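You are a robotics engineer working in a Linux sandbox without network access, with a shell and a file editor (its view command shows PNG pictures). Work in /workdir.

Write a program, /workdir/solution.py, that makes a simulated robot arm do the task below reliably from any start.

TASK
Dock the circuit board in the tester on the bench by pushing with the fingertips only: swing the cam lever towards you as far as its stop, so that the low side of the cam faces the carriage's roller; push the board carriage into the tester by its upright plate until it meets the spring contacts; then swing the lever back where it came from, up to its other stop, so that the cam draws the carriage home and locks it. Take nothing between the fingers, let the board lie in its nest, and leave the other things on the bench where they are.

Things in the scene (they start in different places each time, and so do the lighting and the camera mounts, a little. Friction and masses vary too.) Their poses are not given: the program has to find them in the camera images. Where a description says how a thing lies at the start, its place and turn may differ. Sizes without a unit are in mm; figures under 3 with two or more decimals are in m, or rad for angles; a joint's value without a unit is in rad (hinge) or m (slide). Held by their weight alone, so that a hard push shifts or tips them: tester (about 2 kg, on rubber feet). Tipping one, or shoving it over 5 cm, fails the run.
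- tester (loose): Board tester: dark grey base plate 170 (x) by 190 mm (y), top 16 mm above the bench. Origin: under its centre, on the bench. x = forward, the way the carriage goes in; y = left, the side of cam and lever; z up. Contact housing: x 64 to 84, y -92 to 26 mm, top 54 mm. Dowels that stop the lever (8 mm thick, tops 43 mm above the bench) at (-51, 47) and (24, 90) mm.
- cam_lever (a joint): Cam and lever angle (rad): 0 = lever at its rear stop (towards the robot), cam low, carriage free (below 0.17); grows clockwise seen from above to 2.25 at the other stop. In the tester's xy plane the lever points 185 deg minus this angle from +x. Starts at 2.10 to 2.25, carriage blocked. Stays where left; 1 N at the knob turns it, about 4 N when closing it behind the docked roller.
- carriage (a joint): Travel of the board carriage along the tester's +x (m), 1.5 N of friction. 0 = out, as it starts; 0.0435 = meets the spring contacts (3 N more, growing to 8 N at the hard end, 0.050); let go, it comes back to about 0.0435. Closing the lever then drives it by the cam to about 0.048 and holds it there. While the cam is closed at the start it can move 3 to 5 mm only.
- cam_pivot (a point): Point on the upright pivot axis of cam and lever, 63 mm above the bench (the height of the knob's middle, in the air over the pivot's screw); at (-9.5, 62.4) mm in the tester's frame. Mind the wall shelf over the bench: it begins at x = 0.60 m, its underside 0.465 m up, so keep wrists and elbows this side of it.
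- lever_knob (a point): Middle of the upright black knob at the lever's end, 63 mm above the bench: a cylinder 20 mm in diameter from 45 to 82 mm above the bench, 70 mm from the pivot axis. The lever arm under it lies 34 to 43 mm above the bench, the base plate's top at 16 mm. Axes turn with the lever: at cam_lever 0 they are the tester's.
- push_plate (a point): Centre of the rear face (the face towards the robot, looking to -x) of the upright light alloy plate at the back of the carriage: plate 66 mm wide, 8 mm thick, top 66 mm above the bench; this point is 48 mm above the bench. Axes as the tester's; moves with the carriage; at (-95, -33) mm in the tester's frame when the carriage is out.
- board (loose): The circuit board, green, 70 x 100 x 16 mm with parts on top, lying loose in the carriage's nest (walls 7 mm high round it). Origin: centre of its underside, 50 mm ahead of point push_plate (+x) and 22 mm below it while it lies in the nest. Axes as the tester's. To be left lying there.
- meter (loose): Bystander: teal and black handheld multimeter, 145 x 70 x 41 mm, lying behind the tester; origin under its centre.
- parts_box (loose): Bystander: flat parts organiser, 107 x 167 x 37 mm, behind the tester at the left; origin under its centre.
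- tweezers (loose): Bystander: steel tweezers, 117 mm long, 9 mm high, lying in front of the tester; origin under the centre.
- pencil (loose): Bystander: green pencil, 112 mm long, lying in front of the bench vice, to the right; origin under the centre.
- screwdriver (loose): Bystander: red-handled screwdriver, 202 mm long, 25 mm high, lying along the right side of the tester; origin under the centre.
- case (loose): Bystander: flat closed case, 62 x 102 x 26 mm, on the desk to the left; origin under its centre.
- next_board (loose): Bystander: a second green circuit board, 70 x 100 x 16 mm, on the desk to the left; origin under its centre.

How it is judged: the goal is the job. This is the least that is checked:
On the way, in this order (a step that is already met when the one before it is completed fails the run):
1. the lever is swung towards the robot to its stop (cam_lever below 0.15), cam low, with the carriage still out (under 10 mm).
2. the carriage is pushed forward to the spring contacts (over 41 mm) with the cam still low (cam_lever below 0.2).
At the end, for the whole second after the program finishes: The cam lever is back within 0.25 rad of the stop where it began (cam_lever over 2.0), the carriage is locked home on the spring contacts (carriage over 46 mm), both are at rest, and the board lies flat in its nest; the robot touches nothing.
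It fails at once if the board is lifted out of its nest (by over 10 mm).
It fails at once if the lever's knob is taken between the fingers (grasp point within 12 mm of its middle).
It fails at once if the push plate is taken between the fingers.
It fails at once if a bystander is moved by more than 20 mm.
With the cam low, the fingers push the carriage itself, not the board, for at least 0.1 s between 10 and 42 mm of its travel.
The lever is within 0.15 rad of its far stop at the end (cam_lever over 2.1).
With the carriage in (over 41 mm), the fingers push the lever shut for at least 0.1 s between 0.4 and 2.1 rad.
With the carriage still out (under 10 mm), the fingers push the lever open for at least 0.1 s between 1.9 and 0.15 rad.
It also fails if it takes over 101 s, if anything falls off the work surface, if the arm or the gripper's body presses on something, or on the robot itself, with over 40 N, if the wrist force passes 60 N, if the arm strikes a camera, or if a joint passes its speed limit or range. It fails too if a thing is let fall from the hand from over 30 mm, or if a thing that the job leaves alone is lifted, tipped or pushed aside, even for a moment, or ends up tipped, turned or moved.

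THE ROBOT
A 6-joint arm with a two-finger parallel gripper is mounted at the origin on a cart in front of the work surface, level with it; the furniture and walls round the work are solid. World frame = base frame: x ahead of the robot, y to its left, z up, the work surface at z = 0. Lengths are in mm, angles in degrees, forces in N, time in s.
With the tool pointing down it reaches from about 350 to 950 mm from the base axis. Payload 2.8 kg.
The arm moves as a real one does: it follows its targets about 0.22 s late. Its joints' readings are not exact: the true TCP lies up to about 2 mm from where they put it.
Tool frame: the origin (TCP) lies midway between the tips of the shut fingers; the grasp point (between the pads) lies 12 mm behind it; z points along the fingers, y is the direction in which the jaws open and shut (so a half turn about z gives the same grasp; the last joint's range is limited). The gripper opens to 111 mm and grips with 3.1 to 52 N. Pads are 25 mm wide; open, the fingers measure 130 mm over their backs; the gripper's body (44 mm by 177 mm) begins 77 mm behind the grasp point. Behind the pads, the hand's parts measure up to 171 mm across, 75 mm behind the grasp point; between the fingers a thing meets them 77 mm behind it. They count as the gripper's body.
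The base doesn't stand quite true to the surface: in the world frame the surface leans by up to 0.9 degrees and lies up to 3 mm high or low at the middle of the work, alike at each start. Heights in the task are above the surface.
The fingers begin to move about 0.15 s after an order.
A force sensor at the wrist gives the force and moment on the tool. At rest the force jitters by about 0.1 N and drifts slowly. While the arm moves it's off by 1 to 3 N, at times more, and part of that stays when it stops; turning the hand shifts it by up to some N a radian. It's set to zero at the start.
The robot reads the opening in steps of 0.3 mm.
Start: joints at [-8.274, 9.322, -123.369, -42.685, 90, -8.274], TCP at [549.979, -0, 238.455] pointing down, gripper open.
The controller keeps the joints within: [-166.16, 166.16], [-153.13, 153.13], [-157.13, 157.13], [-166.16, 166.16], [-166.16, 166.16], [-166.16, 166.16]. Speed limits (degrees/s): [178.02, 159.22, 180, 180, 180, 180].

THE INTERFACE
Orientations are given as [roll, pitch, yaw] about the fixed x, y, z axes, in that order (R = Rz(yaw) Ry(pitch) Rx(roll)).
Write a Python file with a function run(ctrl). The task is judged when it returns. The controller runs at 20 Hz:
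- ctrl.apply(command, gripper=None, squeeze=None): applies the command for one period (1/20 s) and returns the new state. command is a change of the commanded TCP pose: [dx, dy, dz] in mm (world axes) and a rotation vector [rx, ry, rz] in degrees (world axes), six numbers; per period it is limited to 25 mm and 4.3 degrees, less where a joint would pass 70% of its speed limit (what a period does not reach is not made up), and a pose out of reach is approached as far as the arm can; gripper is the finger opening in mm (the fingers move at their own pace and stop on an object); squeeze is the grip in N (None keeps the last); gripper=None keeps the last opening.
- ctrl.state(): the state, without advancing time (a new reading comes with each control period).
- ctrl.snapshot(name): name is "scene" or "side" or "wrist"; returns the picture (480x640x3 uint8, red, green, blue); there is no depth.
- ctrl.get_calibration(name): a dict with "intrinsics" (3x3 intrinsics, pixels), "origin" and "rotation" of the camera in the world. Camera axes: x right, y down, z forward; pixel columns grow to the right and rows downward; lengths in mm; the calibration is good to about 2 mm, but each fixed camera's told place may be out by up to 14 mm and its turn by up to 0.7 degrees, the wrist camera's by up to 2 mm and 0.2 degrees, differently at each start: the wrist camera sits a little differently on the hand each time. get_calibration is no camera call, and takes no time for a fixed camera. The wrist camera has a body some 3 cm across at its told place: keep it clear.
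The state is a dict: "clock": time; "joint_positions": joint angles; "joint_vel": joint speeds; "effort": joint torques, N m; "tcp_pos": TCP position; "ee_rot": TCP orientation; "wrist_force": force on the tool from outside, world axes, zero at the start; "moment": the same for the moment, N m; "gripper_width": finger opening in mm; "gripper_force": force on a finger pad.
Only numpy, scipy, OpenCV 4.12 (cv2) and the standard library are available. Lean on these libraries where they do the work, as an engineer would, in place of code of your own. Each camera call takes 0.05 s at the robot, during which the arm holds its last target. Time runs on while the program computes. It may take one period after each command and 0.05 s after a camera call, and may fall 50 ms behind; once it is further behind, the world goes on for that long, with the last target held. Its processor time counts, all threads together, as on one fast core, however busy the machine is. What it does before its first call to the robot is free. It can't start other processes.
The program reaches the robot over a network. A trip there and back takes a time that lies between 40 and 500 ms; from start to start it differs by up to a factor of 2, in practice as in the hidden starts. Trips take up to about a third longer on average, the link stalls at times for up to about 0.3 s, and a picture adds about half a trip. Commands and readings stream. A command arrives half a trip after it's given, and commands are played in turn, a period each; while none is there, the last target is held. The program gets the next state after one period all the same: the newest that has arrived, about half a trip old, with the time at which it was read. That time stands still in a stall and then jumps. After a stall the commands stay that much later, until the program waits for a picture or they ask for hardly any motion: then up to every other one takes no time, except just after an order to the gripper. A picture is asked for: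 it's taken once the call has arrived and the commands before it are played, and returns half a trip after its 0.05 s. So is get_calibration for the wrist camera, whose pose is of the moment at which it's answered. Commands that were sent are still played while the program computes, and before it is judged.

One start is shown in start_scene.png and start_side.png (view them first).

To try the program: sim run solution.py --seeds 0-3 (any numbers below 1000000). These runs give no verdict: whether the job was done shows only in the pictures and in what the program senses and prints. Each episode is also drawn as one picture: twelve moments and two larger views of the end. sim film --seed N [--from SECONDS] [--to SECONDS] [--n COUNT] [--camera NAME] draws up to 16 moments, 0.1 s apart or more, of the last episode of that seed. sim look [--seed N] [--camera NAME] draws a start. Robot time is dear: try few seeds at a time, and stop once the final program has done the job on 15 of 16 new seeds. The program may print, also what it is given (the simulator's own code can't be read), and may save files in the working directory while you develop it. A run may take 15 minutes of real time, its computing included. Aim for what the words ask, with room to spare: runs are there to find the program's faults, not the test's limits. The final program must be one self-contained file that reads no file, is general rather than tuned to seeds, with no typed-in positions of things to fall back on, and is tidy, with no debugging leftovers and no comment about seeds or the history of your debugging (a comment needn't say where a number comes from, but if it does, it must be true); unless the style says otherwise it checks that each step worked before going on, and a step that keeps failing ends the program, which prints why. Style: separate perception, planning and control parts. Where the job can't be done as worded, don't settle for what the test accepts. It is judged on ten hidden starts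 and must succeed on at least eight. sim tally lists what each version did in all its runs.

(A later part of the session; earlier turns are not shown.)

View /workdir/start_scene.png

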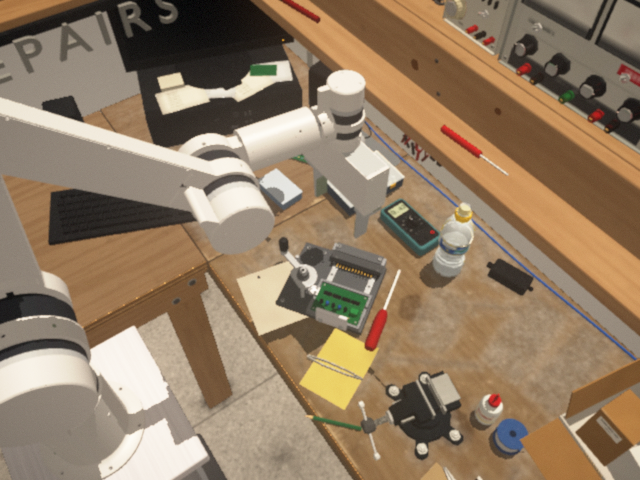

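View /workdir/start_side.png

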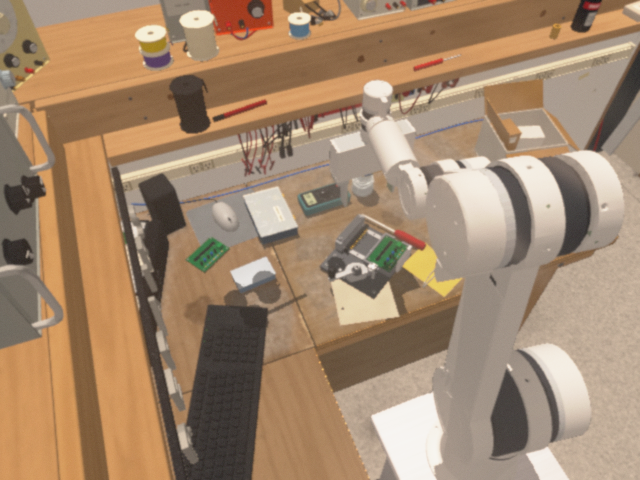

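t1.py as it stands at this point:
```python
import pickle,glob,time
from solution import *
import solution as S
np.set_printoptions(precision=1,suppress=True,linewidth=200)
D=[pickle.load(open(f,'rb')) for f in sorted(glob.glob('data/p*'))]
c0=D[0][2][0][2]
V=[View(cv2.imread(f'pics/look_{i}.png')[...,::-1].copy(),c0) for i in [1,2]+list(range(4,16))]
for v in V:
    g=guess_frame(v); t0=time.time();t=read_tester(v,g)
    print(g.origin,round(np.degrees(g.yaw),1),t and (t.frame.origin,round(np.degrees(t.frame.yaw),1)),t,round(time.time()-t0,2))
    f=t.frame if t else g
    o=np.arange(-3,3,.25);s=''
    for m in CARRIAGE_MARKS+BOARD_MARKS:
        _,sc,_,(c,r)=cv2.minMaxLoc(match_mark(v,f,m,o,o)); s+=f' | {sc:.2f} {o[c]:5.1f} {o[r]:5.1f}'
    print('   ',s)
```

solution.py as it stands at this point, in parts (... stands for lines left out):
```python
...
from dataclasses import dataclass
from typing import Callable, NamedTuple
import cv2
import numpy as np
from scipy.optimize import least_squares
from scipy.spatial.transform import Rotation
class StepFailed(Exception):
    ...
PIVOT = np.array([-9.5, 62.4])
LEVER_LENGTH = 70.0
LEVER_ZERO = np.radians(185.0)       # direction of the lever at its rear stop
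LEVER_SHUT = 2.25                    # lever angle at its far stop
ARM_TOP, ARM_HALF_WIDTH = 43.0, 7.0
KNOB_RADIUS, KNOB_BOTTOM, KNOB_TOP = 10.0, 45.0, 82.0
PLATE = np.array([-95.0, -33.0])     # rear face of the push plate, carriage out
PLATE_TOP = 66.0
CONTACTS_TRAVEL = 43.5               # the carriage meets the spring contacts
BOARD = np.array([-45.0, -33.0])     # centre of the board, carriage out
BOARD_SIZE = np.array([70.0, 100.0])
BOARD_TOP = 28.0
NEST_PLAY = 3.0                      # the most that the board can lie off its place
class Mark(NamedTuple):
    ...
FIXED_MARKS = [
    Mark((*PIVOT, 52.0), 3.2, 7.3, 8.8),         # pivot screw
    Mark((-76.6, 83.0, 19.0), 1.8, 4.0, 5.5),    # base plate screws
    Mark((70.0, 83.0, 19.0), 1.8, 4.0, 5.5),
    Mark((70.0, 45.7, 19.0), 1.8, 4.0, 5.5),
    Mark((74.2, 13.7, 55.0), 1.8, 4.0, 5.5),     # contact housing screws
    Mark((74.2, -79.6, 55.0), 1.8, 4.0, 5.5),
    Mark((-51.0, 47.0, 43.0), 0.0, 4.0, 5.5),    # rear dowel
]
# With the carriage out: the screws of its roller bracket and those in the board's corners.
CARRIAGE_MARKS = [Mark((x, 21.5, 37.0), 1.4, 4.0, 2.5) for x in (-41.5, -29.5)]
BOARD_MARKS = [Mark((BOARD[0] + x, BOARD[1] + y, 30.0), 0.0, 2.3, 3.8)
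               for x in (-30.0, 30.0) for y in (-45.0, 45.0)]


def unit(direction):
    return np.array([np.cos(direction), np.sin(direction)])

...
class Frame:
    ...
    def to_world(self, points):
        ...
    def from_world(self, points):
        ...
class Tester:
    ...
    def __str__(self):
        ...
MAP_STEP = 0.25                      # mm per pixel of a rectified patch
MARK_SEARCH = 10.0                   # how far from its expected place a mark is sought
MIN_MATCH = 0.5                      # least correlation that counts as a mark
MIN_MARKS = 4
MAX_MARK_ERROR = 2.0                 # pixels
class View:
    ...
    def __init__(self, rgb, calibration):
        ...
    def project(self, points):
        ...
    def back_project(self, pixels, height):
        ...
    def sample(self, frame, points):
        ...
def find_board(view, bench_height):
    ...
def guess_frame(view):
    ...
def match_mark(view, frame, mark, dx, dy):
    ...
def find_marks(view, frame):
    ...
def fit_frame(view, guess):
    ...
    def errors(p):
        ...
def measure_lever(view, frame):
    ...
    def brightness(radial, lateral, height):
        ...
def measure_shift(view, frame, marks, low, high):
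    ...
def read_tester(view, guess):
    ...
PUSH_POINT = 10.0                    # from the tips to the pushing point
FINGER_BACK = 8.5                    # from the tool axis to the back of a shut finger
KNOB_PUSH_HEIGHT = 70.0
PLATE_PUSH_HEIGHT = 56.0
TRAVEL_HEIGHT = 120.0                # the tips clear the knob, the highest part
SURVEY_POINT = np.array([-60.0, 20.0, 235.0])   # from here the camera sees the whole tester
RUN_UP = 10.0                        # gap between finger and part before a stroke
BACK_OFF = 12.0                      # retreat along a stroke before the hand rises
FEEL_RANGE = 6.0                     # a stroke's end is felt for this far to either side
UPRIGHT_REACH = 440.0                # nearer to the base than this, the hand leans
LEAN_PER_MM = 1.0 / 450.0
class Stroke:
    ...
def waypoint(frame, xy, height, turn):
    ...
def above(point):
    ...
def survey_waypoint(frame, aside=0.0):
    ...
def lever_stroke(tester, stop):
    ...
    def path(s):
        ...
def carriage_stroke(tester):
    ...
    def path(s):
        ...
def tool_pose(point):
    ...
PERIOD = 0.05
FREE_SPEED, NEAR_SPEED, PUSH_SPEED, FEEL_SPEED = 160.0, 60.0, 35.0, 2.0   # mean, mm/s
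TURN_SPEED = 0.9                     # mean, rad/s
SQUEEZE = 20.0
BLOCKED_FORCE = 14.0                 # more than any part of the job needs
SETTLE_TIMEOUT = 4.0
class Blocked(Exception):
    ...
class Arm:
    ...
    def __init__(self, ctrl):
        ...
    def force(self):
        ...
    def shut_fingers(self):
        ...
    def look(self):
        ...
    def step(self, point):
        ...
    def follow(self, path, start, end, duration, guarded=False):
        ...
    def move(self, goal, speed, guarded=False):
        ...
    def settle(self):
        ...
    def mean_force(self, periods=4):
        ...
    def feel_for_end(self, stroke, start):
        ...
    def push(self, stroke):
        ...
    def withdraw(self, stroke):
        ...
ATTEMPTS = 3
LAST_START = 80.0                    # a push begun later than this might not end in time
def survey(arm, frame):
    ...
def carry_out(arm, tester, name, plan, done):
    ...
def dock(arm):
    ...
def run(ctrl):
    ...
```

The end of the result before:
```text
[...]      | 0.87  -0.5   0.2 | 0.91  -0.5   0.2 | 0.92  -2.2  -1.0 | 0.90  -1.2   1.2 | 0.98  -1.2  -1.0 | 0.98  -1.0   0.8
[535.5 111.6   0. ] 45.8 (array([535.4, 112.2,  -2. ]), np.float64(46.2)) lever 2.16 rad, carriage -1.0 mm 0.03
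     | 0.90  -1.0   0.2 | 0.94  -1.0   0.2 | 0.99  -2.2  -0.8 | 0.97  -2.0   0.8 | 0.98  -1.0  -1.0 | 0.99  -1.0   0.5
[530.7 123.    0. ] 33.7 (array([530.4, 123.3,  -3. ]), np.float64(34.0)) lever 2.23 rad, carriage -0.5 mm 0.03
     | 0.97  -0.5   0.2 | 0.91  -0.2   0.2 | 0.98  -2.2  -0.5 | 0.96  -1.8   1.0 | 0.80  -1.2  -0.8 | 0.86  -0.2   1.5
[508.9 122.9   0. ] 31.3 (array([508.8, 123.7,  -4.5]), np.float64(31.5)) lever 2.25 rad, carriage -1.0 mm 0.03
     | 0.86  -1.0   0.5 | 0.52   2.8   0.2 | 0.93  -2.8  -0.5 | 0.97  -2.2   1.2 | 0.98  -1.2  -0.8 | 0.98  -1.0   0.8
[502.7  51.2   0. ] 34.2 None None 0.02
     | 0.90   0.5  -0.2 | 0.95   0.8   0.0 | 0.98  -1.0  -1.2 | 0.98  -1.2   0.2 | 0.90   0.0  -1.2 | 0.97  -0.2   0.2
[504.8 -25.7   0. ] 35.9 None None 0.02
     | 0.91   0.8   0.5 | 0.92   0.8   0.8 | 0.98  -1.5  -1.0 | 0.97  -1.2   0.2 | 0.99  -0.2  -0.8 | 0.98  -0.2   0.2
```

```bash
cd /workdir; sed -i 's/BOARD\[1\] + y, 30.0)/BOARD[1] + y, 32.5)/' solution.py; python3 t1.py | head -12; cat solution.py rec.py > dev.py; sim run dev.py --seeds 3
```

```text
[521.8  99.7   0. ] 34.7 (array([522.1, 100.2,  -1.7]), np.float64(34.9)) lever 2.24 rad, carriage -0.8 mm 0.05
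     | 0.91  -0.8   0.0 | 0.91  -0.8   0.0 | 0.99  -1.8  -1.2 | 0.98  -1.5  -0.5 | 0.66  -0.2  -0.2 | 0.98  -1.0  -0.5
[502.1 131.2   0. ] 49.2 (array([501.8, 132. ,  -2. ]), np.float64(49.3)) lever 2.20 rad, carriage -0.8 mm 0.03
     | 0.90  -1.0   0.0 | 0.89  -0.5   0.0 | 0.98  -1.8  -1.8 | 0.97  -1.5  -0.8 | 0.98  -1.2  -1.8 | 0.96  -1.0  -0.8
[526.8 -24.3   0. ] 32.5 (array([526.8, -23.4,  -2. ]), np.float64(32.5)) lever 2.14 rad, carriage -0.2 mm 0.05
     | 0.91  -0.2   0.0 | 0.93  -0.2   0.0 | 0.98  -1.2  -1.2 | 0.99  -1.0  -0.2 | 0.70   0.2  -2.0 | 0.98  -0.5  -0.2
[497.6  48.9   0. ] 42.1 None None 0.04
     | 0.95   0.0  -0.2 | 0.67  -0.2  -0.5 | 0.99   0.0  -1.5 | 0.96  -0.2  -1.2 | 0.97   0.5  -1.2 | 0.94   0.0  -1.0
[546.  -41.8   0. ] 32.5 (array([545.8, -41.2,  -3.2]), np.float64(32.4)) lever 2.22 rad, carriage 0.0 mm 0.03
     | 0.85   0.0   0.5 | 0.92  -0.2   0.2 | 0.99  -1.2  -1.2 | 0.97  -1.2  -0.5 | 0.98  -0.5  -1.2 | 0.99  -0.8  -0.2
[503.6 -38.2   0. ] 43.2 (array([503.1, -37.4,  -2.6]), np.float64(43.3)) lever 2.22 rad, carriage -0.2 mm 0.03
     | 0.86  -0.5   0.2 | 0.92  -0.2   0.2 | 0.98  -1.5  -1.5 | 0.98  -1.2  -0.5 | 0.99  -0.8  -1.5 | 0.99  -0.8  -0.5
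seed 3: ran (51.18 s)
  peaks (forces smoothed over 0.04 s; joint_speed as a share of its limit): {'wrist_N': 9.74, 'joint_speed': 0.49}
  printed:
      [dev] [498.4  47.8  -0.9] 42.46 views 2
    found: lever 2.20 rad, carriage -0.5 mm
      [dev] felt end at +1.1, t=16.4
      [dev] [498.7  47.6  -1. ] 42.55 views 3
    open the lever: lever 0.02 rad, carriage -0.8 mm
      [dev] felt end at +0.3, t=29.3
      [dev] [498.6  47.9  -0.9] 42.57 views 4
    push the carriage in: lever 0.01 rad, carriage 43.2 mm
      [dev] felt end at -0.8, t=44.7
      [dev] [498.7  47.8  -0.8] 42.34 views 5
    shut the lever: lever 2.24 rad, carriage 46.5 mm
    the board is docked and locked
      [dev] j3 min -153.4
seed 3 drawn, picture: /workdir/pics/film_4_3.png
1 run
```

View /workdir/pics/film_4_3.png

```bash
cd /workdir; cat > an.py <<'E'
import pickle,glob,sys,numpy as np,cv2
from solution import *
L=pickle.load(open(sorted(glob.glob('data/r*'))[int(sys.argv[1])],'rb'))
S=L['steps']
for i,j,end,d in L['strokes']:
    d=d[:3]/np.linalg.norm(d[:3]); e=tool_pose(end)[0]
    print('stroke')
    for k in list(range(i-110,i,8))+list(range(i,j+24,3)):
        p,pos,s=S[k]; print('%s t %.2f cmd %.1f meas %.1f F %.1f |Fz %.1f'%('*' if i<=k<j else ' ',s['clock'],(pos-e)@d,(s['tcp_pos']-e)@d,-s['wrist_force']@d,s['wrist_force'][2]))
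im=[v[0][...,::-1] for v in L['views'][1:5]]
cv2.imwrite('m.png',cv2.resize(np.vstack([np.hstack(im[:2]),np.hstack(im[2:])]),None,fx=1.4,fy=1.4,interpolation=cv2.INTER_CUBIC))
E
python3 an.py -1
```

View /workdir/m.png

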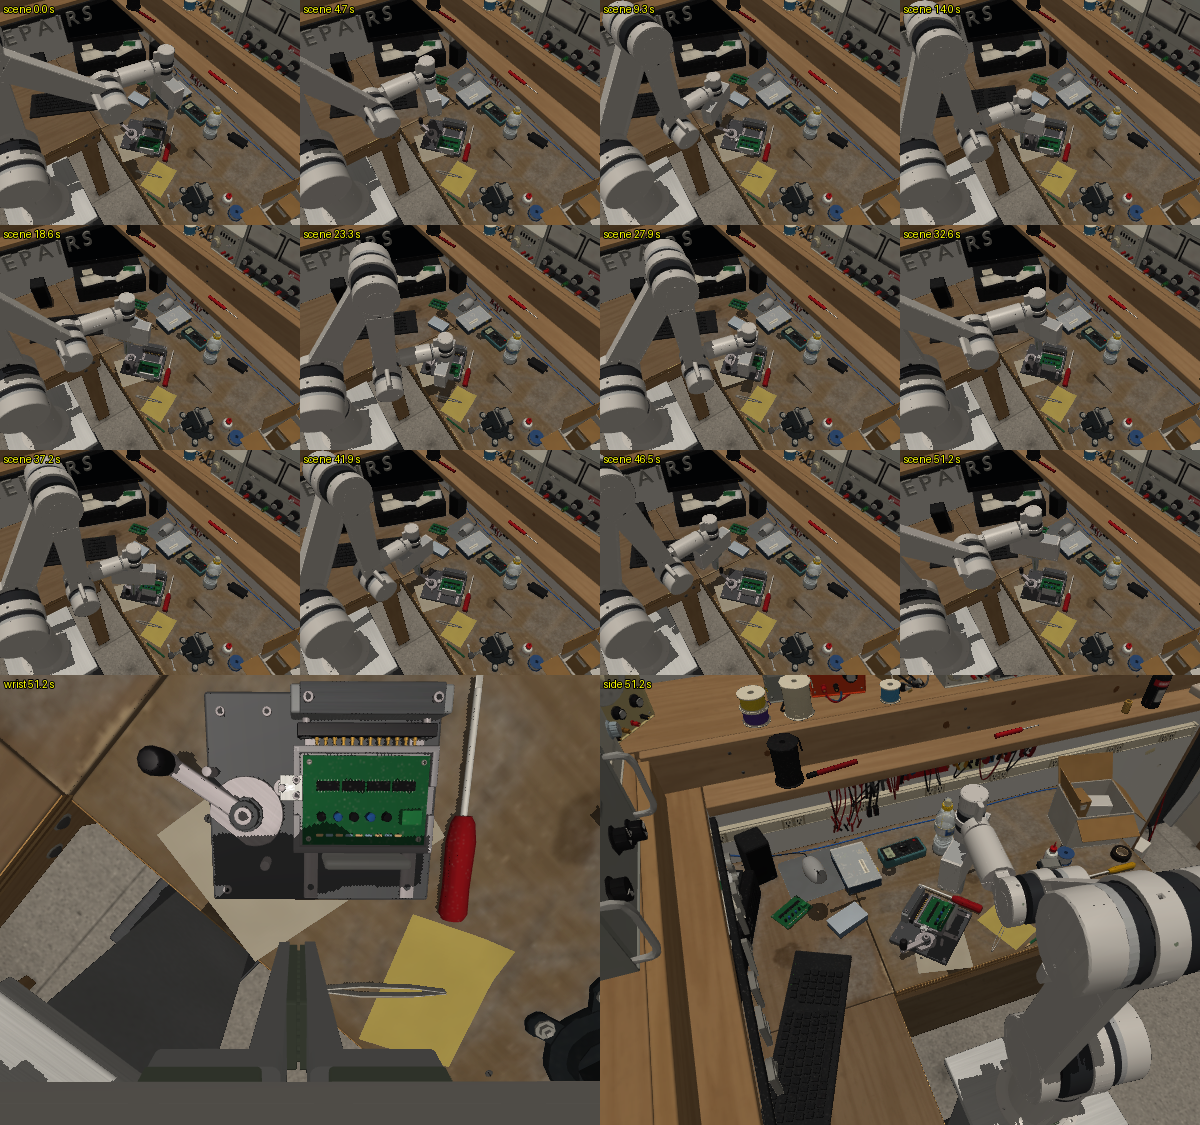

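```text
stroke
  t 7.21 cmd -51.4 meas -50.8 F -0.4 |Fz -0.1
  t 7.60 cmd -52.0 meas -51.0 F -0.5 |Fz -0.2
  t 8.00 cmd -56.5 meas -51.5 F -0.3 |Fz -0.1
  t 8.41 cmd -63.3 meas -55.4 F -1.0 |Fz -0.1
  t 8.78 cmd -69.5 meas -61.4 F 0.0 |Fz 0.8
  t 9.22 cmd -72.0 meas -68.8 F -0.7 |Fz 0.8
  t 9.60 cmd -68.8 meas -75.8 F -0.6 |Fz 1.1
  t 10.03 cmd -59.7 meas -73.4 F 2.8 |Fz -1.1
  t 10.43 cmd -46.1 meas -65.2 F 2.0 |Fz -0.8
  t 10.82 cmd -31.2 meas -52.2 F 3.3 |Fz 0.1
  t 11.22 cmd -17.9 meas -37.6 F 2.0 |Fz 1.3
  t 11.62 cmd -8.9 meas -23.5 F 1.3 |Fz 0.5
  t 12.03 cmd -6.2 meas -14.5 F 0.8 |Fz -0.4
  t 12.43 cmd -6.2 meas -7.7 F 0.9 |Fz -0.9
* t 12.72 cmd -6.2 meas -6.1 F 1.2 |Fz -0.5
* t 12.88 cmd -6.2 meas -6.0 F 1.2 |Fz -0.5
* t 12.99 cmd -5.9 meas -6.0 F 1.1 |Fz -0.6
* t 13.16 cmd -5.6 meas -6.0 F 1.2 |Fz -0.7
* t 13.32 cmd -5.3 meas -5.9 F 1.2 |Fz -0.5
* t 13.47 cmd -5.0 meas -5.6 F 1.0 |Fz -0.7
* t 13.61 cmd -4.7 meas -5.4 F 1.1 |Fz -1.3
* t 13.78 cmd -4.3 meas -5.2 F 1.0 |Fz -0.4
* t 13.93 cmd -4.0 meas -4.9 F 1.2 |Fz -0.9
* t 14.05 cmd -3.7 meas -4.6 F 1.5 |Fz -0.7
* t 14.22 cmd -3.4 meas -4.3 F 1.0 |Fz -0.9
* t 14.38 cmd -3.1 meas -4.0 F 1.2 |Fz -0.9
* t 14.49 cmd -2.8 meas -3.5 F 1.2 |Fz -0.9
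* t 14.65 cmd -2.5 meas -3.1 F 1.1 |Fz -1.0
* t 14.79 cmd -2.2 meas -2.8 F 1.3 |Fz -1.1
* t 14.96 cmd -1.9 meas -2.5 F 1.4 |Fz -1.1
* t 15.10 cmd -1.6 meas -1.8 F 0.9 |Fz -0.1
* t 15.24 cmd -1.2 meas -1.7 F 1.2 |Fz 0.6
* t 15.41 cmd -0.9 meas -1.4 F 1.1 |Fz 0.7
* t 15.54 cmd -0.6 meas -1.2 F 0.9 |Fz 0.4
* t 15.72 cmd -0.3 meas -1.0 F 0.8 |Fz 0.5
* t 15.88 cmd -0.0 meas -0.7 F 0.9 |Fz 0.3
* t 16.02 cmd 0.3 meas -0.5 F 0.9 |Fz 0.3
* t 16.16 cmd 0.6 meas -0.3 F 1.4 |Fz 0.1
* t 16.31 cmd 0.9 meas -0.1 F 2.3 |Fz 1.1
  t 16.47 cmd 0.7 meas 0.2 F 6.2 |Fz 2.0
  t 16.62 cmd -4.1 meas 0.2 F 7.2 |Fz 4.0
  t 16.77 cmd -9.8 meas 0.3 F 8.0 |Fz 5.2
  t 16.92 cmd -11.3 meas 0.3 F 8.5 |Fz 4.5
  t 17.06 cmd -11.3 meas -0.1 F 1.0 |Fz 1.0
  t 17.22 cmd -11.3 meas -3.5 F -0.1 |Fz -0.0
  t 17.37 cmd -11.3 meas -6.8 F -0.4 |Fz -1.0
  t 17.50 cmd -11.3 meas -9.0 F -0.1 |Fz -1.1
stroke
  t 20.48 cmd -5.7 meas 0.2 F 0.2 |Fz -0.3
  t 20.88 cmd -21.4 meas -2.3 F -0.3 |Fz 0.8
  t 21.29 cmd -39.5 meas -16.6 F -0.1 |Fz 0.0
  t 21.69 cmd -52.3 meas -33.6 F -0.4 |Fz 1.5
  t 22.07 cmd -54.3 meas -46.9 F -0.4 |Fz -0.7
  t 22.49 cmd -54.3 meas -52.2 F 0.3 |Fz 0.8
  t 22.89 cmd -54.3 meas -53.1 F 0.4 |Fz -0.0
  t 23.28 cmd -54.3 meas -54.1 F -0.2 |Fz -0.3
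  t 23.69 cmd -54.3 meas -53.9 F 0.1 |Fz -0.2
  t 24.07 cmd -52.7 meas -54.1 F -0.0 |Fz -0.2
  t 24.47 cmd -37.8 meas -54.2 F 0.2 |Fz 0.1
  t 24.88 cmd -17.8 meas -42.7 F 3.1 |Fz 2.9
  t 25.27 cmd -6.2 meas -23.1 F 2.9 |Fz -2.8
  t 25.68 cmd -6.0 meas -7.7 F 2.5 |Fz -1.2
* t 25.98 cmd -6.0 meas -5.9 F 1.7 |Fz -1.3
* t 26.13 cmd -6.0 meas -5.8 F 1.6 |Fz -0.9
* t 26.29 cmd -5.7 meas -5.7 F 1.6 |Fz -0.9
* t 26.42 cmd -5.4 meas -5.7 F 1.6 |Fz -1.0
* t 26.58 cmd -5.1 meas -5.6 F 1.8 |Fz -0.7
* t 26.73 cmd -4.8 meas -5.4 F 1.8 |Fz -0.8
* t 26.86 cmd -4.5 meas -5.2 F 1.8 |Fz -0.7
* t 27.02 cmd -4.2 meas -4.9 F 1.8 |Fz -0.5
* t 27.19 cmd -3.9 meas -4.5 F 1.9 |Fz -0.5
* t 27.33 cmd -3.6 meas -4.2 F 1.9 |Fz -0.4
* t 27.48 cmd -3.3 meas -3.9 F 1.8 |Fz -0.4
* t 27.61 cmd -3.0 meas -3.7 F 1.7 |Fz -0.3
* t 27.79 cmd -2.7 meas -3.3 F 2.0 |Fz -0.1
* t 27.93 cmd -2.4 meas -3.1 F 1.8 |Fz -0.1
* t 28.08 cmd -2.1 meas -2.8 F 2.0 |Fz 0.0
* t 28.23 cmd -1.8 meas -2.5 F 2.0 |Fz 0.0
* t 28.39 cmd -1.5 meas -2.2 F 1.9 |Fz 0.4
* t 28.54 cmd -1.2 meas -1.9 F 1.7 |Fz 0.3
* t 28.69 cmd -0.9 meas -1.6 F 1.7 |Fz 0.5
* t 28.83 cmd -0.6 meas -1.3 F 1.7 |Fz 0.4
* t 28.98 cmd -0.3 meas -1.0 F 1.7 |Fz 0.5
* t 29.13 cmd 0.0 meas -0.7 F 1.7 |Fz 0.6
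* t 29.29 cmd 0.3 meas -0.5 F 4.2 |Fz 1.6
  t 29.44 cmd -2.8 meas -0.4 F 4.7 |Fz -1.9
  t 29.59 cmd -8.6 meas -0.0 F 5.0 |Fz -2.9
  t 29.73 cmd -11.8 meas 0.1 F 4.9 |Fz -3.4
  t 29.87 cmd -11.8 meas 0.1 F 4.8 |Fz -3.4
  t 30.02 cmd -11.8 meas -2.5 F -0.1 |Fz 0.5
  t 30.17 cmd -11.8 meas -8.1 F -0.0 |Fz 0.6
  t 30.32 cmd -11.8 meas -9.9 F 0.9 |Fz -0.3
  t 30.49 cmd -11.8 meas -10.7 F 0.2 |Fz -1.4
stroke
  t 36.47 cmd -50.1 meas -49.1 F 0.5 |Fz 0.1
  t 36.88 cmd -51.2 meas -49.7 F 0.2 |Fz -0.0
  t 37.27 cmd -56.4 meas -50.3 F -0.1 |Fz 0.2
  t 37.67 cmd -64.0 meas -55.8 F -0.3 |Fz 0.4
  t 38.08 cmd -70.7 meas -62.9 F 0.2 |Fz -0.1
  t 38.49 cmd -73.5 meas -70.0 F 1.0 |Fz 0.4
  t 38.88 cmd -70.4 meas -73.8 F 5.0 |Fz 1.3
  t 39.26 cmd -61.0 meas -71.9 F 0.8 |Fz 0.8
  t 39.69 cmd -47.0 meas -66.9 F 1.2 |Fz -0.3
  t 40.09 cmd -31.6 meas -55.7 F 1.7 |Fz -0.0
  t 40.48 cmd -18.1 meas -41.2 F 1.4 |Fz -0.3
  t 40.89 cmd -8.9 meas -26.4 F 1.8 |Fz 0.3
  t 41.28 cmd -6.2 meas -16.0 F 1.3 |Fz -0.1
  t 41.67 cmd -6.2 meas -7.1 F 1.9 |Fz -0.7
* t 41.99 cmd -6.2 meas -6.0 F 1.6 |Fz -0.4
* t 42.14 cmd -6.2 meas -5.9 F 1.6 |Fz -0.6
* t 42.28 cmd -5.9 meas -5.9 F 1.7 |Fz -0.7
* t 42.44 cmd -5.6 meas -5.9 F 1.6 |Fz -0.6
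* t 42.59 cmd -5.3 meas -5.8 F 1.6 |Fz -0.8
* t 42.74 cmd -5.0 meas -5.4 F 1.4 |Fz -1.1
* t 42.89 cmd -4.7 meas -4.9 F 1.4 |Fz -1.0
* t 43.03 cmd -4.3 meas -4.4 F 1.7 |Fz -1.3
* t 43.17 cmd -4.0 meas -3.9 F 1.2 |Fz -0.8
* t 43.34 cmd -3.7 meas -3.3 F 1.4 |Fz -0.8
* t 43.48 cmd -3.4 meas -3.4 F 0.7 |Fz 0.5
* t 43.63 cmd -3.1 meas -3.4 F 0.5 |Fz 0.3
* t 43.79 cmd -2.8 meas -3.4 F 1.4 |Fz 1.1
* t 43.94 cmd -2.5 meas -3.2 F 1.2 |Fz 0.8
* t 44.09 cmd -2.2 meas -2.9 F 1.3 |Fz 0.8
* t 44.24 cmd -1.9 meas -2.6 F 1.2 |Fz 0.8
* t 44.38 cmd -1.6 meas -2.4 F 0.9 |Fz 1.0
* t 44.51 cmd -1.2 meas -2.2 F 2.3 |Fz 1.7
* t 44.67 cmd -0.9 meas -2.0 F 4.2 |Fz 3.2
  t 44.80 cmd -2.4 meas -1.9 F 5.8 |Fz 5.0
  t 44.99 cmd -8.0 meas -1.6 F 6.6 |Fz 5.9
  t 45.13 cmd -12.8 meas -1.3 F 6.7 |Fz 5.8
  t 45.27 cmd -13.3 meas -1.3 F 6.0 |Fz 5.2
  t 45.43 cmd -13.3 meas -4.0 F -0.2 |Fz 0.1
  t 45.59 cmd -13.3 meas -8.2 F 0.5 |Fz 0.3
  t 45.74 cmd -13.3 meas -9.9 F 0.0 |Fz 0.4
  t 45.88 cmd -13.3 meas -11.7 F 0.9 |Fz 0.6
```

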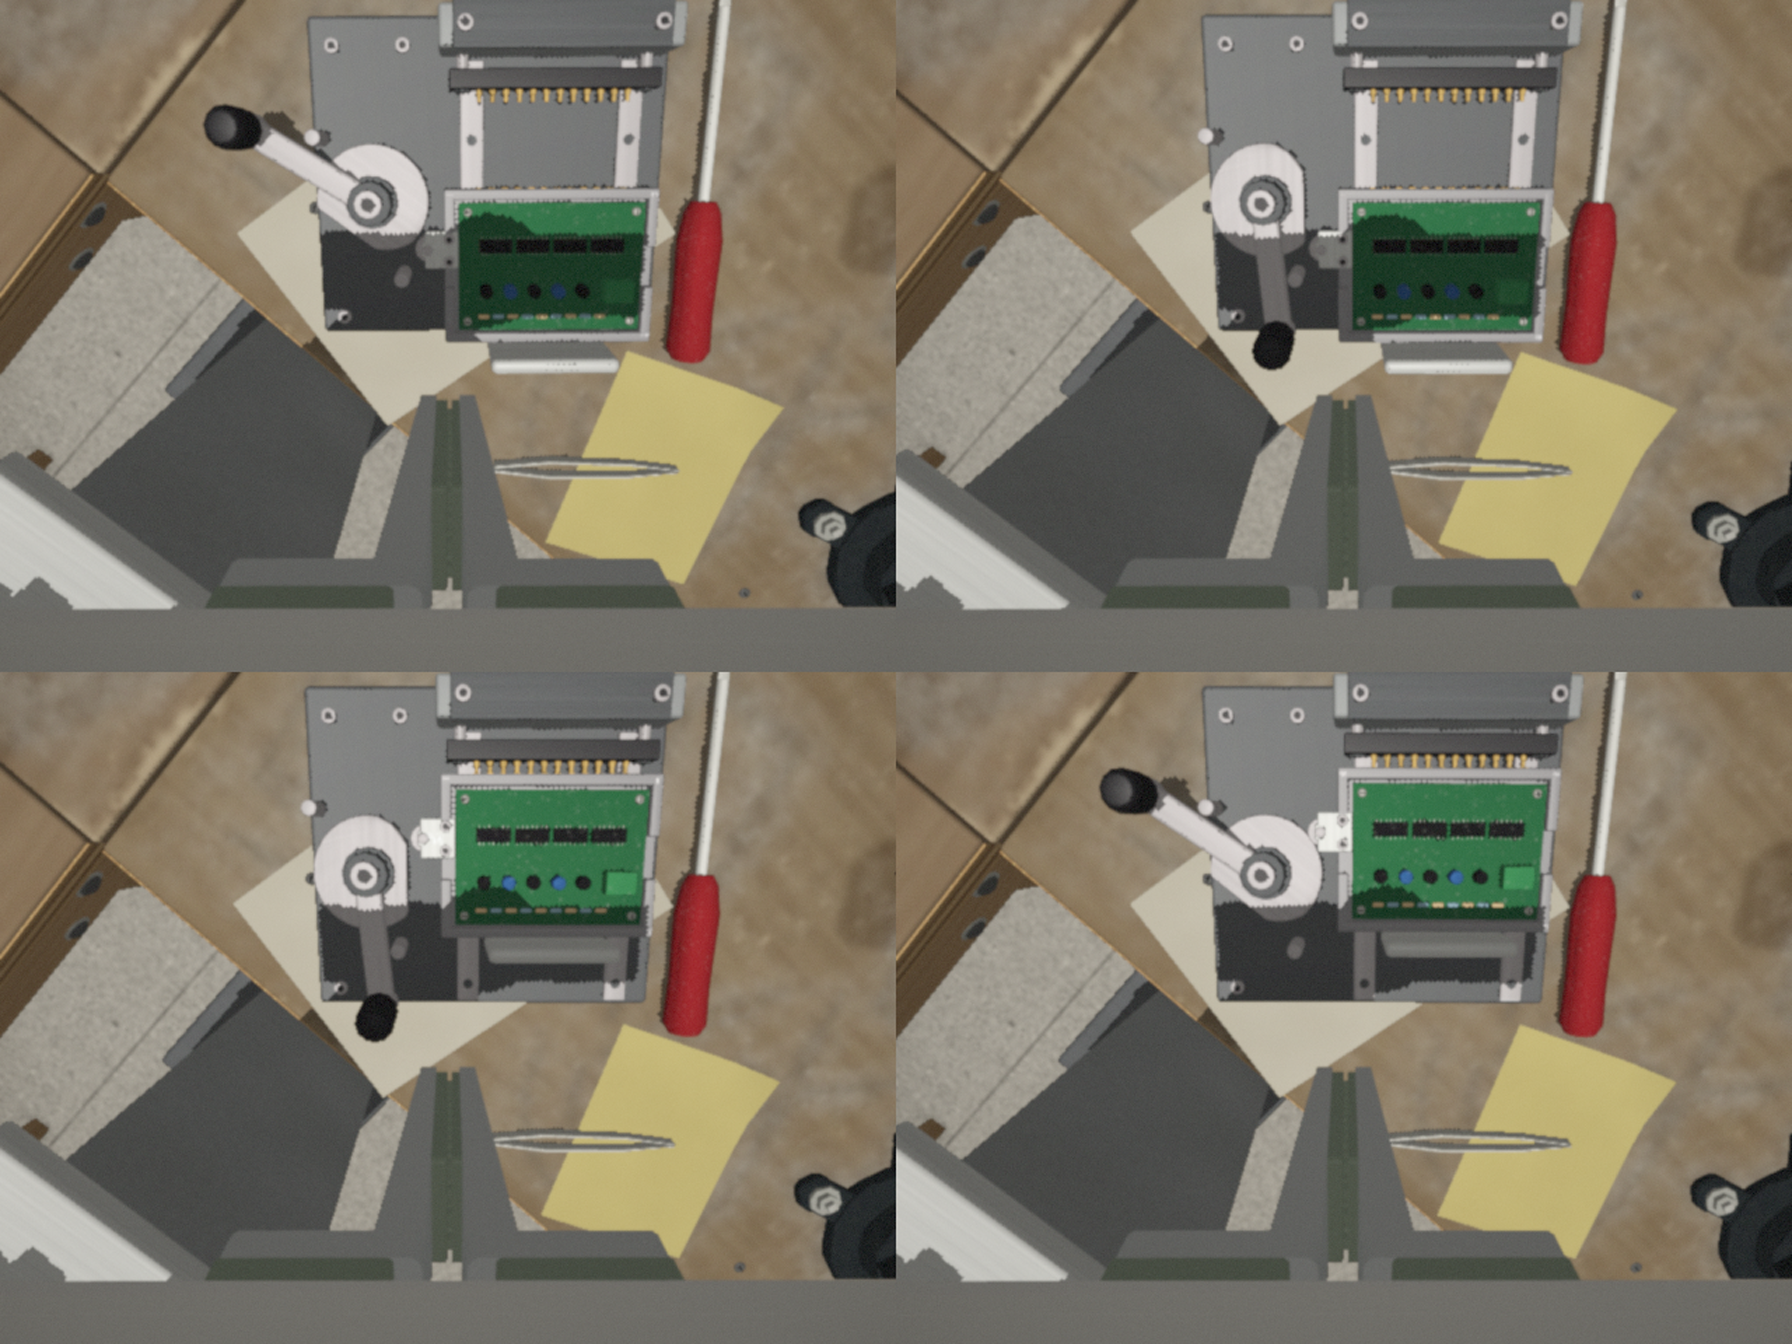

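```bash
cd /workdir; sim run dev.py --seeds 9-11; sim run dev.py --seeds 4-5
```

```text
seed 9: ran (63.63 s)
  peaks (forces smoothed over 0.04 s; joint_speed as a share of its limit): {'wrist_N': 11.39, 'joint_speed': 0.48}
  printed:
      [dev] [535.4 110.6  -1. ] 46.1 views 2
    found: lever 2.16 rad, carriage -0.5 mm
      [dev] felt end at +0.6, t=16.1
      [dev] [535.7 110.9  -1. ] 46.08 views 3
    open the lever: lever 0.01 rad, carriage -0.8 mm
      [dev] felt end at -0.2, t=29.0
      [dev] [535.6 110.6  -1.1] 46.12 views 4
    push the carriage in: lever 0.01 rad, carriage 43.2 mm
      [dev] felt end at -1.9, t=44.2
      [dev] [535.8 111.   -0.8] 45.93 views 5
    shut the lever: lever 2.24 rad, carriage 46.2 mm
      [dev] felt end at -2.3, t=56.8
      [dev] [535.6 110.6  -1. ] 45.93 views 6
    shut the lever: lever 2.24 rad, carriage 46.5 mm
    the board is docked and locked
      [dev] j3 min -149.7
seed 10: ran (52.82 s)
  peaks (forces smoothed over 0.04 s; joint_speed as a share of its limit): {'wrist_N': 8.14, 'joint_speed': 0.47}
  printed:
      [dev] [529.1 120.3  -2.8] 33.83 views 2
    found: lever 2.22 rad, carriage -0.2 mm
      [dev] felt end at +3.2, t=17.0
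      [dev] [529.4 120.1  -2.8] 33.86 views 3
    open the lever: lever 0.02 rad, carriage -0.2 mm
      [dev] felt end at +1.2, t=30.2
      [dev] [529.3 120.1  -2.7] 33.84 views 4
    push the carriage in: lever 0.02 rad, carriage 43.5 mm
      [dev] felt end at +0.9, t=46.4
      [dev] [529.6 120.1  -2.7] 33.65 views 5
    shut the lever: lever 2.23 rad, carriage 46.5 mm
    the board is docked and locked
      [dev] j3 min -148.8
seed 11: ran (79.33 s, 0.09 s of it while the program computed)
  peaks (forces smoothed over 0.04 s; joint_speed as a share of its limit): {'wrist_N': 11.4, 'joint_speed': 0.48}
  printed:
      [dev] [509.4 120.1  -2.8] 31.31 views 2
    found: lever 2.24 rad, carriage -0.8 mm
      [dev] felt end at +0.9, t=16.2
      [dev] [509.6 119.8  -2.7] 31.43 views 3
    open the lever: lever 0.02 rad, carriage -0.8 mm
      [dev] felt end at +2.0, t=30.2
      [dev] [509.6 119.9  -2.8] 31.42 views 4
    push the carriage in: lever 0.02 rad, carriage 43.0 mm
      [dev] felt end at -0.3, t=46.0
      [dev] [509.8 119.9  -2.8] 31.32 views 5
    shut the lever: lever 2.24 rad, carriage 46.2 mm
      [dev] felt end at -0.4, t=59.5
      [dev] [509.9 119.9  -2.5] 31.19 views 6
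    shut the lever: lever 2.24 rad, carriage 46.2 mm
      [dev] felt end at -0.4, t=72.7
      [dev] [510.1 120.   -2.9] 31.09 views 7
    shut the lever: lever 2.25 rad, carriage 46.2 mm
    stopped: could not shut the lever in 3 attempts (lever 2.25 rad, carriage 46.2 mm)
      [dev] j3 min -150.4
seed 9 drawn, picture: /workdir/pics/film_7_9.png
seed 10 drawn, picture: /workdir/pics/film_7_10.png
seed 11 drawn, picture: /workdir/pics/film_7_11.png
3 run
seed 4: ran (51.86 s)
  peaks (forces smoothed over 0.04 s; joint_speed as a share of its limit): {'wrist_N': 10.38, 'joint_speed': 0.48}
  printed:
      [dev] [546.8 -41.1  -2.9] 32.47 views 2
    found: lever 2.23 rad, carriage -0.5 mm
      [dev] felt end at +1.6, t=16.7
      [dev] [547.1 -40.8  -2.5] 32.51 views 3
    open the lever: lever 0.01 rad, carriage -0.5 mm
      [dev] felt end at -0.2, t=29.5
      [dev] [546.9 -41.1  -2.8] 32.51 views 4
    push the carriage in: lever 0.02 rad, carriage 43.2 mm
      [dev] felt end at -1.1, t=45.2
      [dev] [547.1 -41.1  -2.5] 32.39 views 5
    shut the lever: lever 2.24 rad, carriage 46.5 mm
    the board is docked and locked
      [dev] j3 min -149.7
seed 5: ran (49.02 s)
  peaks (forces smoothed over 0.04 s; joint_speed as a share of its limit): {'wrist_N': 8.84, 'joint_speed': 0.48}
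  printed:
      [dev] [505.1 -36.7  -1.2] 43.4 views 2
    found: lever 2.25 rad, carriage -0.2 mm
      [dev] felt end at -0.0, t=16.2
      [dev] [505.2 -37.   -1.6] 43.47 views 3
    open the lever: lever 0.02 rad, carriage -0.5 mm
      [dev] felt end at -0.9, t=28.5
      [dev] [505.3 -36.7  -1.2] 43.44 views 4
    push the carriage in: lever 0.02 rad, carriage 43.2 mm
      [dev] felt end at -3.8, t=42.7
      [dev] [505.2 -36.9  -1.2] 43.35 views 5
    shut the lever: lever 2.27 rad, carriage 46.8 mm
    the board is docked and locked
      [dev] j3 min -153.5
seed 4 drawn, picture: /workdir/pics/film_9_4.png
seed 5 drawn, picture: /workdir/pics/film_9_5.png
2 run
```

```bash
cd /workdir; cat > t3.py <<'E'
import pickle,glob
from solution import *
import solution as S
S.MAP_STEP=0.1
np.set_printoptions(precision=2,suppress=True,linewidth=200)
o=np.arange(-2,2,.1)
acc={}
for f in sorted(glob.glob('data/r*')):
    L=pickle.load(open(f,'rb')); V=[View(*v) for v in L['views']]; g=guess_frame(V[0]); print(f)
    for k,v in enumerate(V[1:5]):
        t=read_tester(v,g); g=t.frame
        def off(m,dx=0):
            _,sc,_,(c,r)=cv2.minMaxLoc(match_mark(v,g,m,o+dx,o)); return o[c]+dx,o[r],sc
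        acc.setdefault('fixed',[]).append([off(m) for m in FIXED_MARKS])
        a=np.array([off(m,t.travel) for m in CARRIAGE_MARKS+BOARD_MARKS]); acc.setdefault(k,[]).append(a)
        e=[]
        for x0,ys in((-85,(68,78)),(85,(35,90))):
            x,y=np.meshgrid(x0+np.arange(-3,3,.1),np.linspace(*ys,30)); p=np.exp(v.sample(g,np.dstack([x,y,0*x+16]))).mean(0)
            d=np.abs(np.gradient(cv2.GaussianBlur(p[None],(0,0),4)[0])); e.append(x[0,d.argmax()])
        print(k,round(t.lever,3),a[:,0],'scores',a[:,2].min().round(2),'base edges',np.array(e))
print(np.median(acc['fixed'],0),np.min(acc['fixed'],0)[:,2])
for k in range(4): print(k,np.median(acc[k],0).T[:2])
E
python3 t3.py
```

```text
data/r1799219400154897.pk
0 2.2 [-0.7 -0.6 -2.1 -1.3 -0.9 -0.6] scores 0.73 base edges [-85.8  84.6]
1 0.015 [-0.7 -0.7 -2.2 -1.3 -1.  -0.6] scores 0.87 base edges [-86.   84.6]
2 0.01 [43.2 43.4 42.2 42.2 42.5 42.7] scores 0.92 base edges [-85.2  84.6]
3 2.235 [46.5 46.6 45.  45.5 45.8 45.8] scores 0.64 base edges [-85.3  84.5]
data/r1799219525214539.pk
0 2.22 [-0.3 -0.2 -1.3 -1.2 -0.8 -0.6] scores 0.91 base edges [-86.3  84.7]
1 0.015 [-0.5  0.2 -1.5 -1.3 -0.9 -0.7] scores 0.88 base edges [-84.1  84.6]
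2 0.015 [43.4 43.5 42.  42.  42.6 42.7] scores 0.8 base edges [-84.3  84.8]
3 2.23 [46.4 46.5 45.2 44.6 45.7 46.2] scores 0.74 base edges [-86.1  84.5]
data/r1799219538166118.pk
0 2.155 [-0.6 -0.5 -1.2 -1.4 -0.7 -0.7] scores 0.97 base edges [-85.7  84.6]
1 0.01 [-0.6 -0.6 -1.2 -1.2 -0.7 -0.7] scores 0.97 base edges [-85.8  84.5]
2 0.01 [43.2 43.2 42.4 42.6 42.8 42.9] scores 0.94 base edges [-86.2  84.5]
3 2.235 [46.2 46.4 45.4 45.7 46.  46.1] scores 0.94 base edges [-86.   84.5]
data/r1799219554070047.pk
0 2.22 [-0.7 -0.6 -1.3 -1.  -0.5 -0.5] scores 0.93 base edges [-84.5  84.2]
1 0.015 [-0.8 -0.6 -1.3 -1.  -0.5 -0.5] scores 0.94 base edges [-84.7  84.2]
2 0.015 [43.  43.1 42.  42.3 42.8 42.7] scores 0.93 base edges [-84.7  84.5]
3 2.24 [46.3 46.3 45.2 45.6 46.1 46. ] scores 0.94 base edges [-84.9  84.4]
data/r1799219642824103.pk
0 2.23 [-0.5 -0.5 -1.3 -1.3 -0.5 -0.6] scores 0.96 base edges [-85.2  84.3]
1 0.01 [-0.6 -0.4 -1.4 -1.3 -0.6 -0.6] scores 0.97 base edges [-85.6  84.4]
2 0.015 [43.1 43.2 42.1 42.5 42.8 43. ] scores 0.94 base edges [-85.8  84.4]
3 2.24 [46.4 46.4 45.4 45.7 46.  46. ] scores 0.96 base edges [-85.6  84.3]
data/r1799219647589427.pk
0 2.245 [-0.3 -0.1 -1.6 -1.2 -0.7 -0.5] scores 0.88 base edges [-86.1  84.4]
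1 0.015 [-0.4 -0.4 -1.4 -1.2 -0.7 -0.6] scores 0.9 base edges [-84.1  84.2]
2 0.015 [43.3 43.3 42.3 42.3 42.7 42.9] scores 0.98 base edges [-84.1  84.3]
3 2.265 [46.6 46.6 45.3 45.3 45.8 46.1] scores 0.83 base edges [-85.8  84. ]
[[-0.6   0.5   0.86]
 [ 0.2  -0.1   0.94]
 [-0.1   0.    0.89]
 [-0.1  -0.05  0.92]
 [ 0.1  -0.3   0.92]
 [ 0.1   0.    0.79]
 [ 0.3   0.2   0.92]] [0.76 0.52 0.85 0.88 0.84 0.66 0.77]
0 [[-0.55 -0.5  -1.3  -1.25 -0.7  -0.6 ]
 [ 0.4   0.45 -1.05 -0.25 -1.   -0.25]]
1 [[-0.6  -0.5  -1.4  -1.25 -0.7  -0.6 ]
 [ 0.45  0.3  -1.   -0.2  -0.95 -0.15]]
2 [[43.2  43.25 42.15 42.3  42.75 42.8 ]
 [ 0.45  0.45 -0.8  -0.1  -0.95 -0.15]]
3 [[46.4  46.45 45.25 45.55 45.9  46.05]
 [ 0.4   0.4  -0.95 -0.2  -0.95 -0.2 ]]
```

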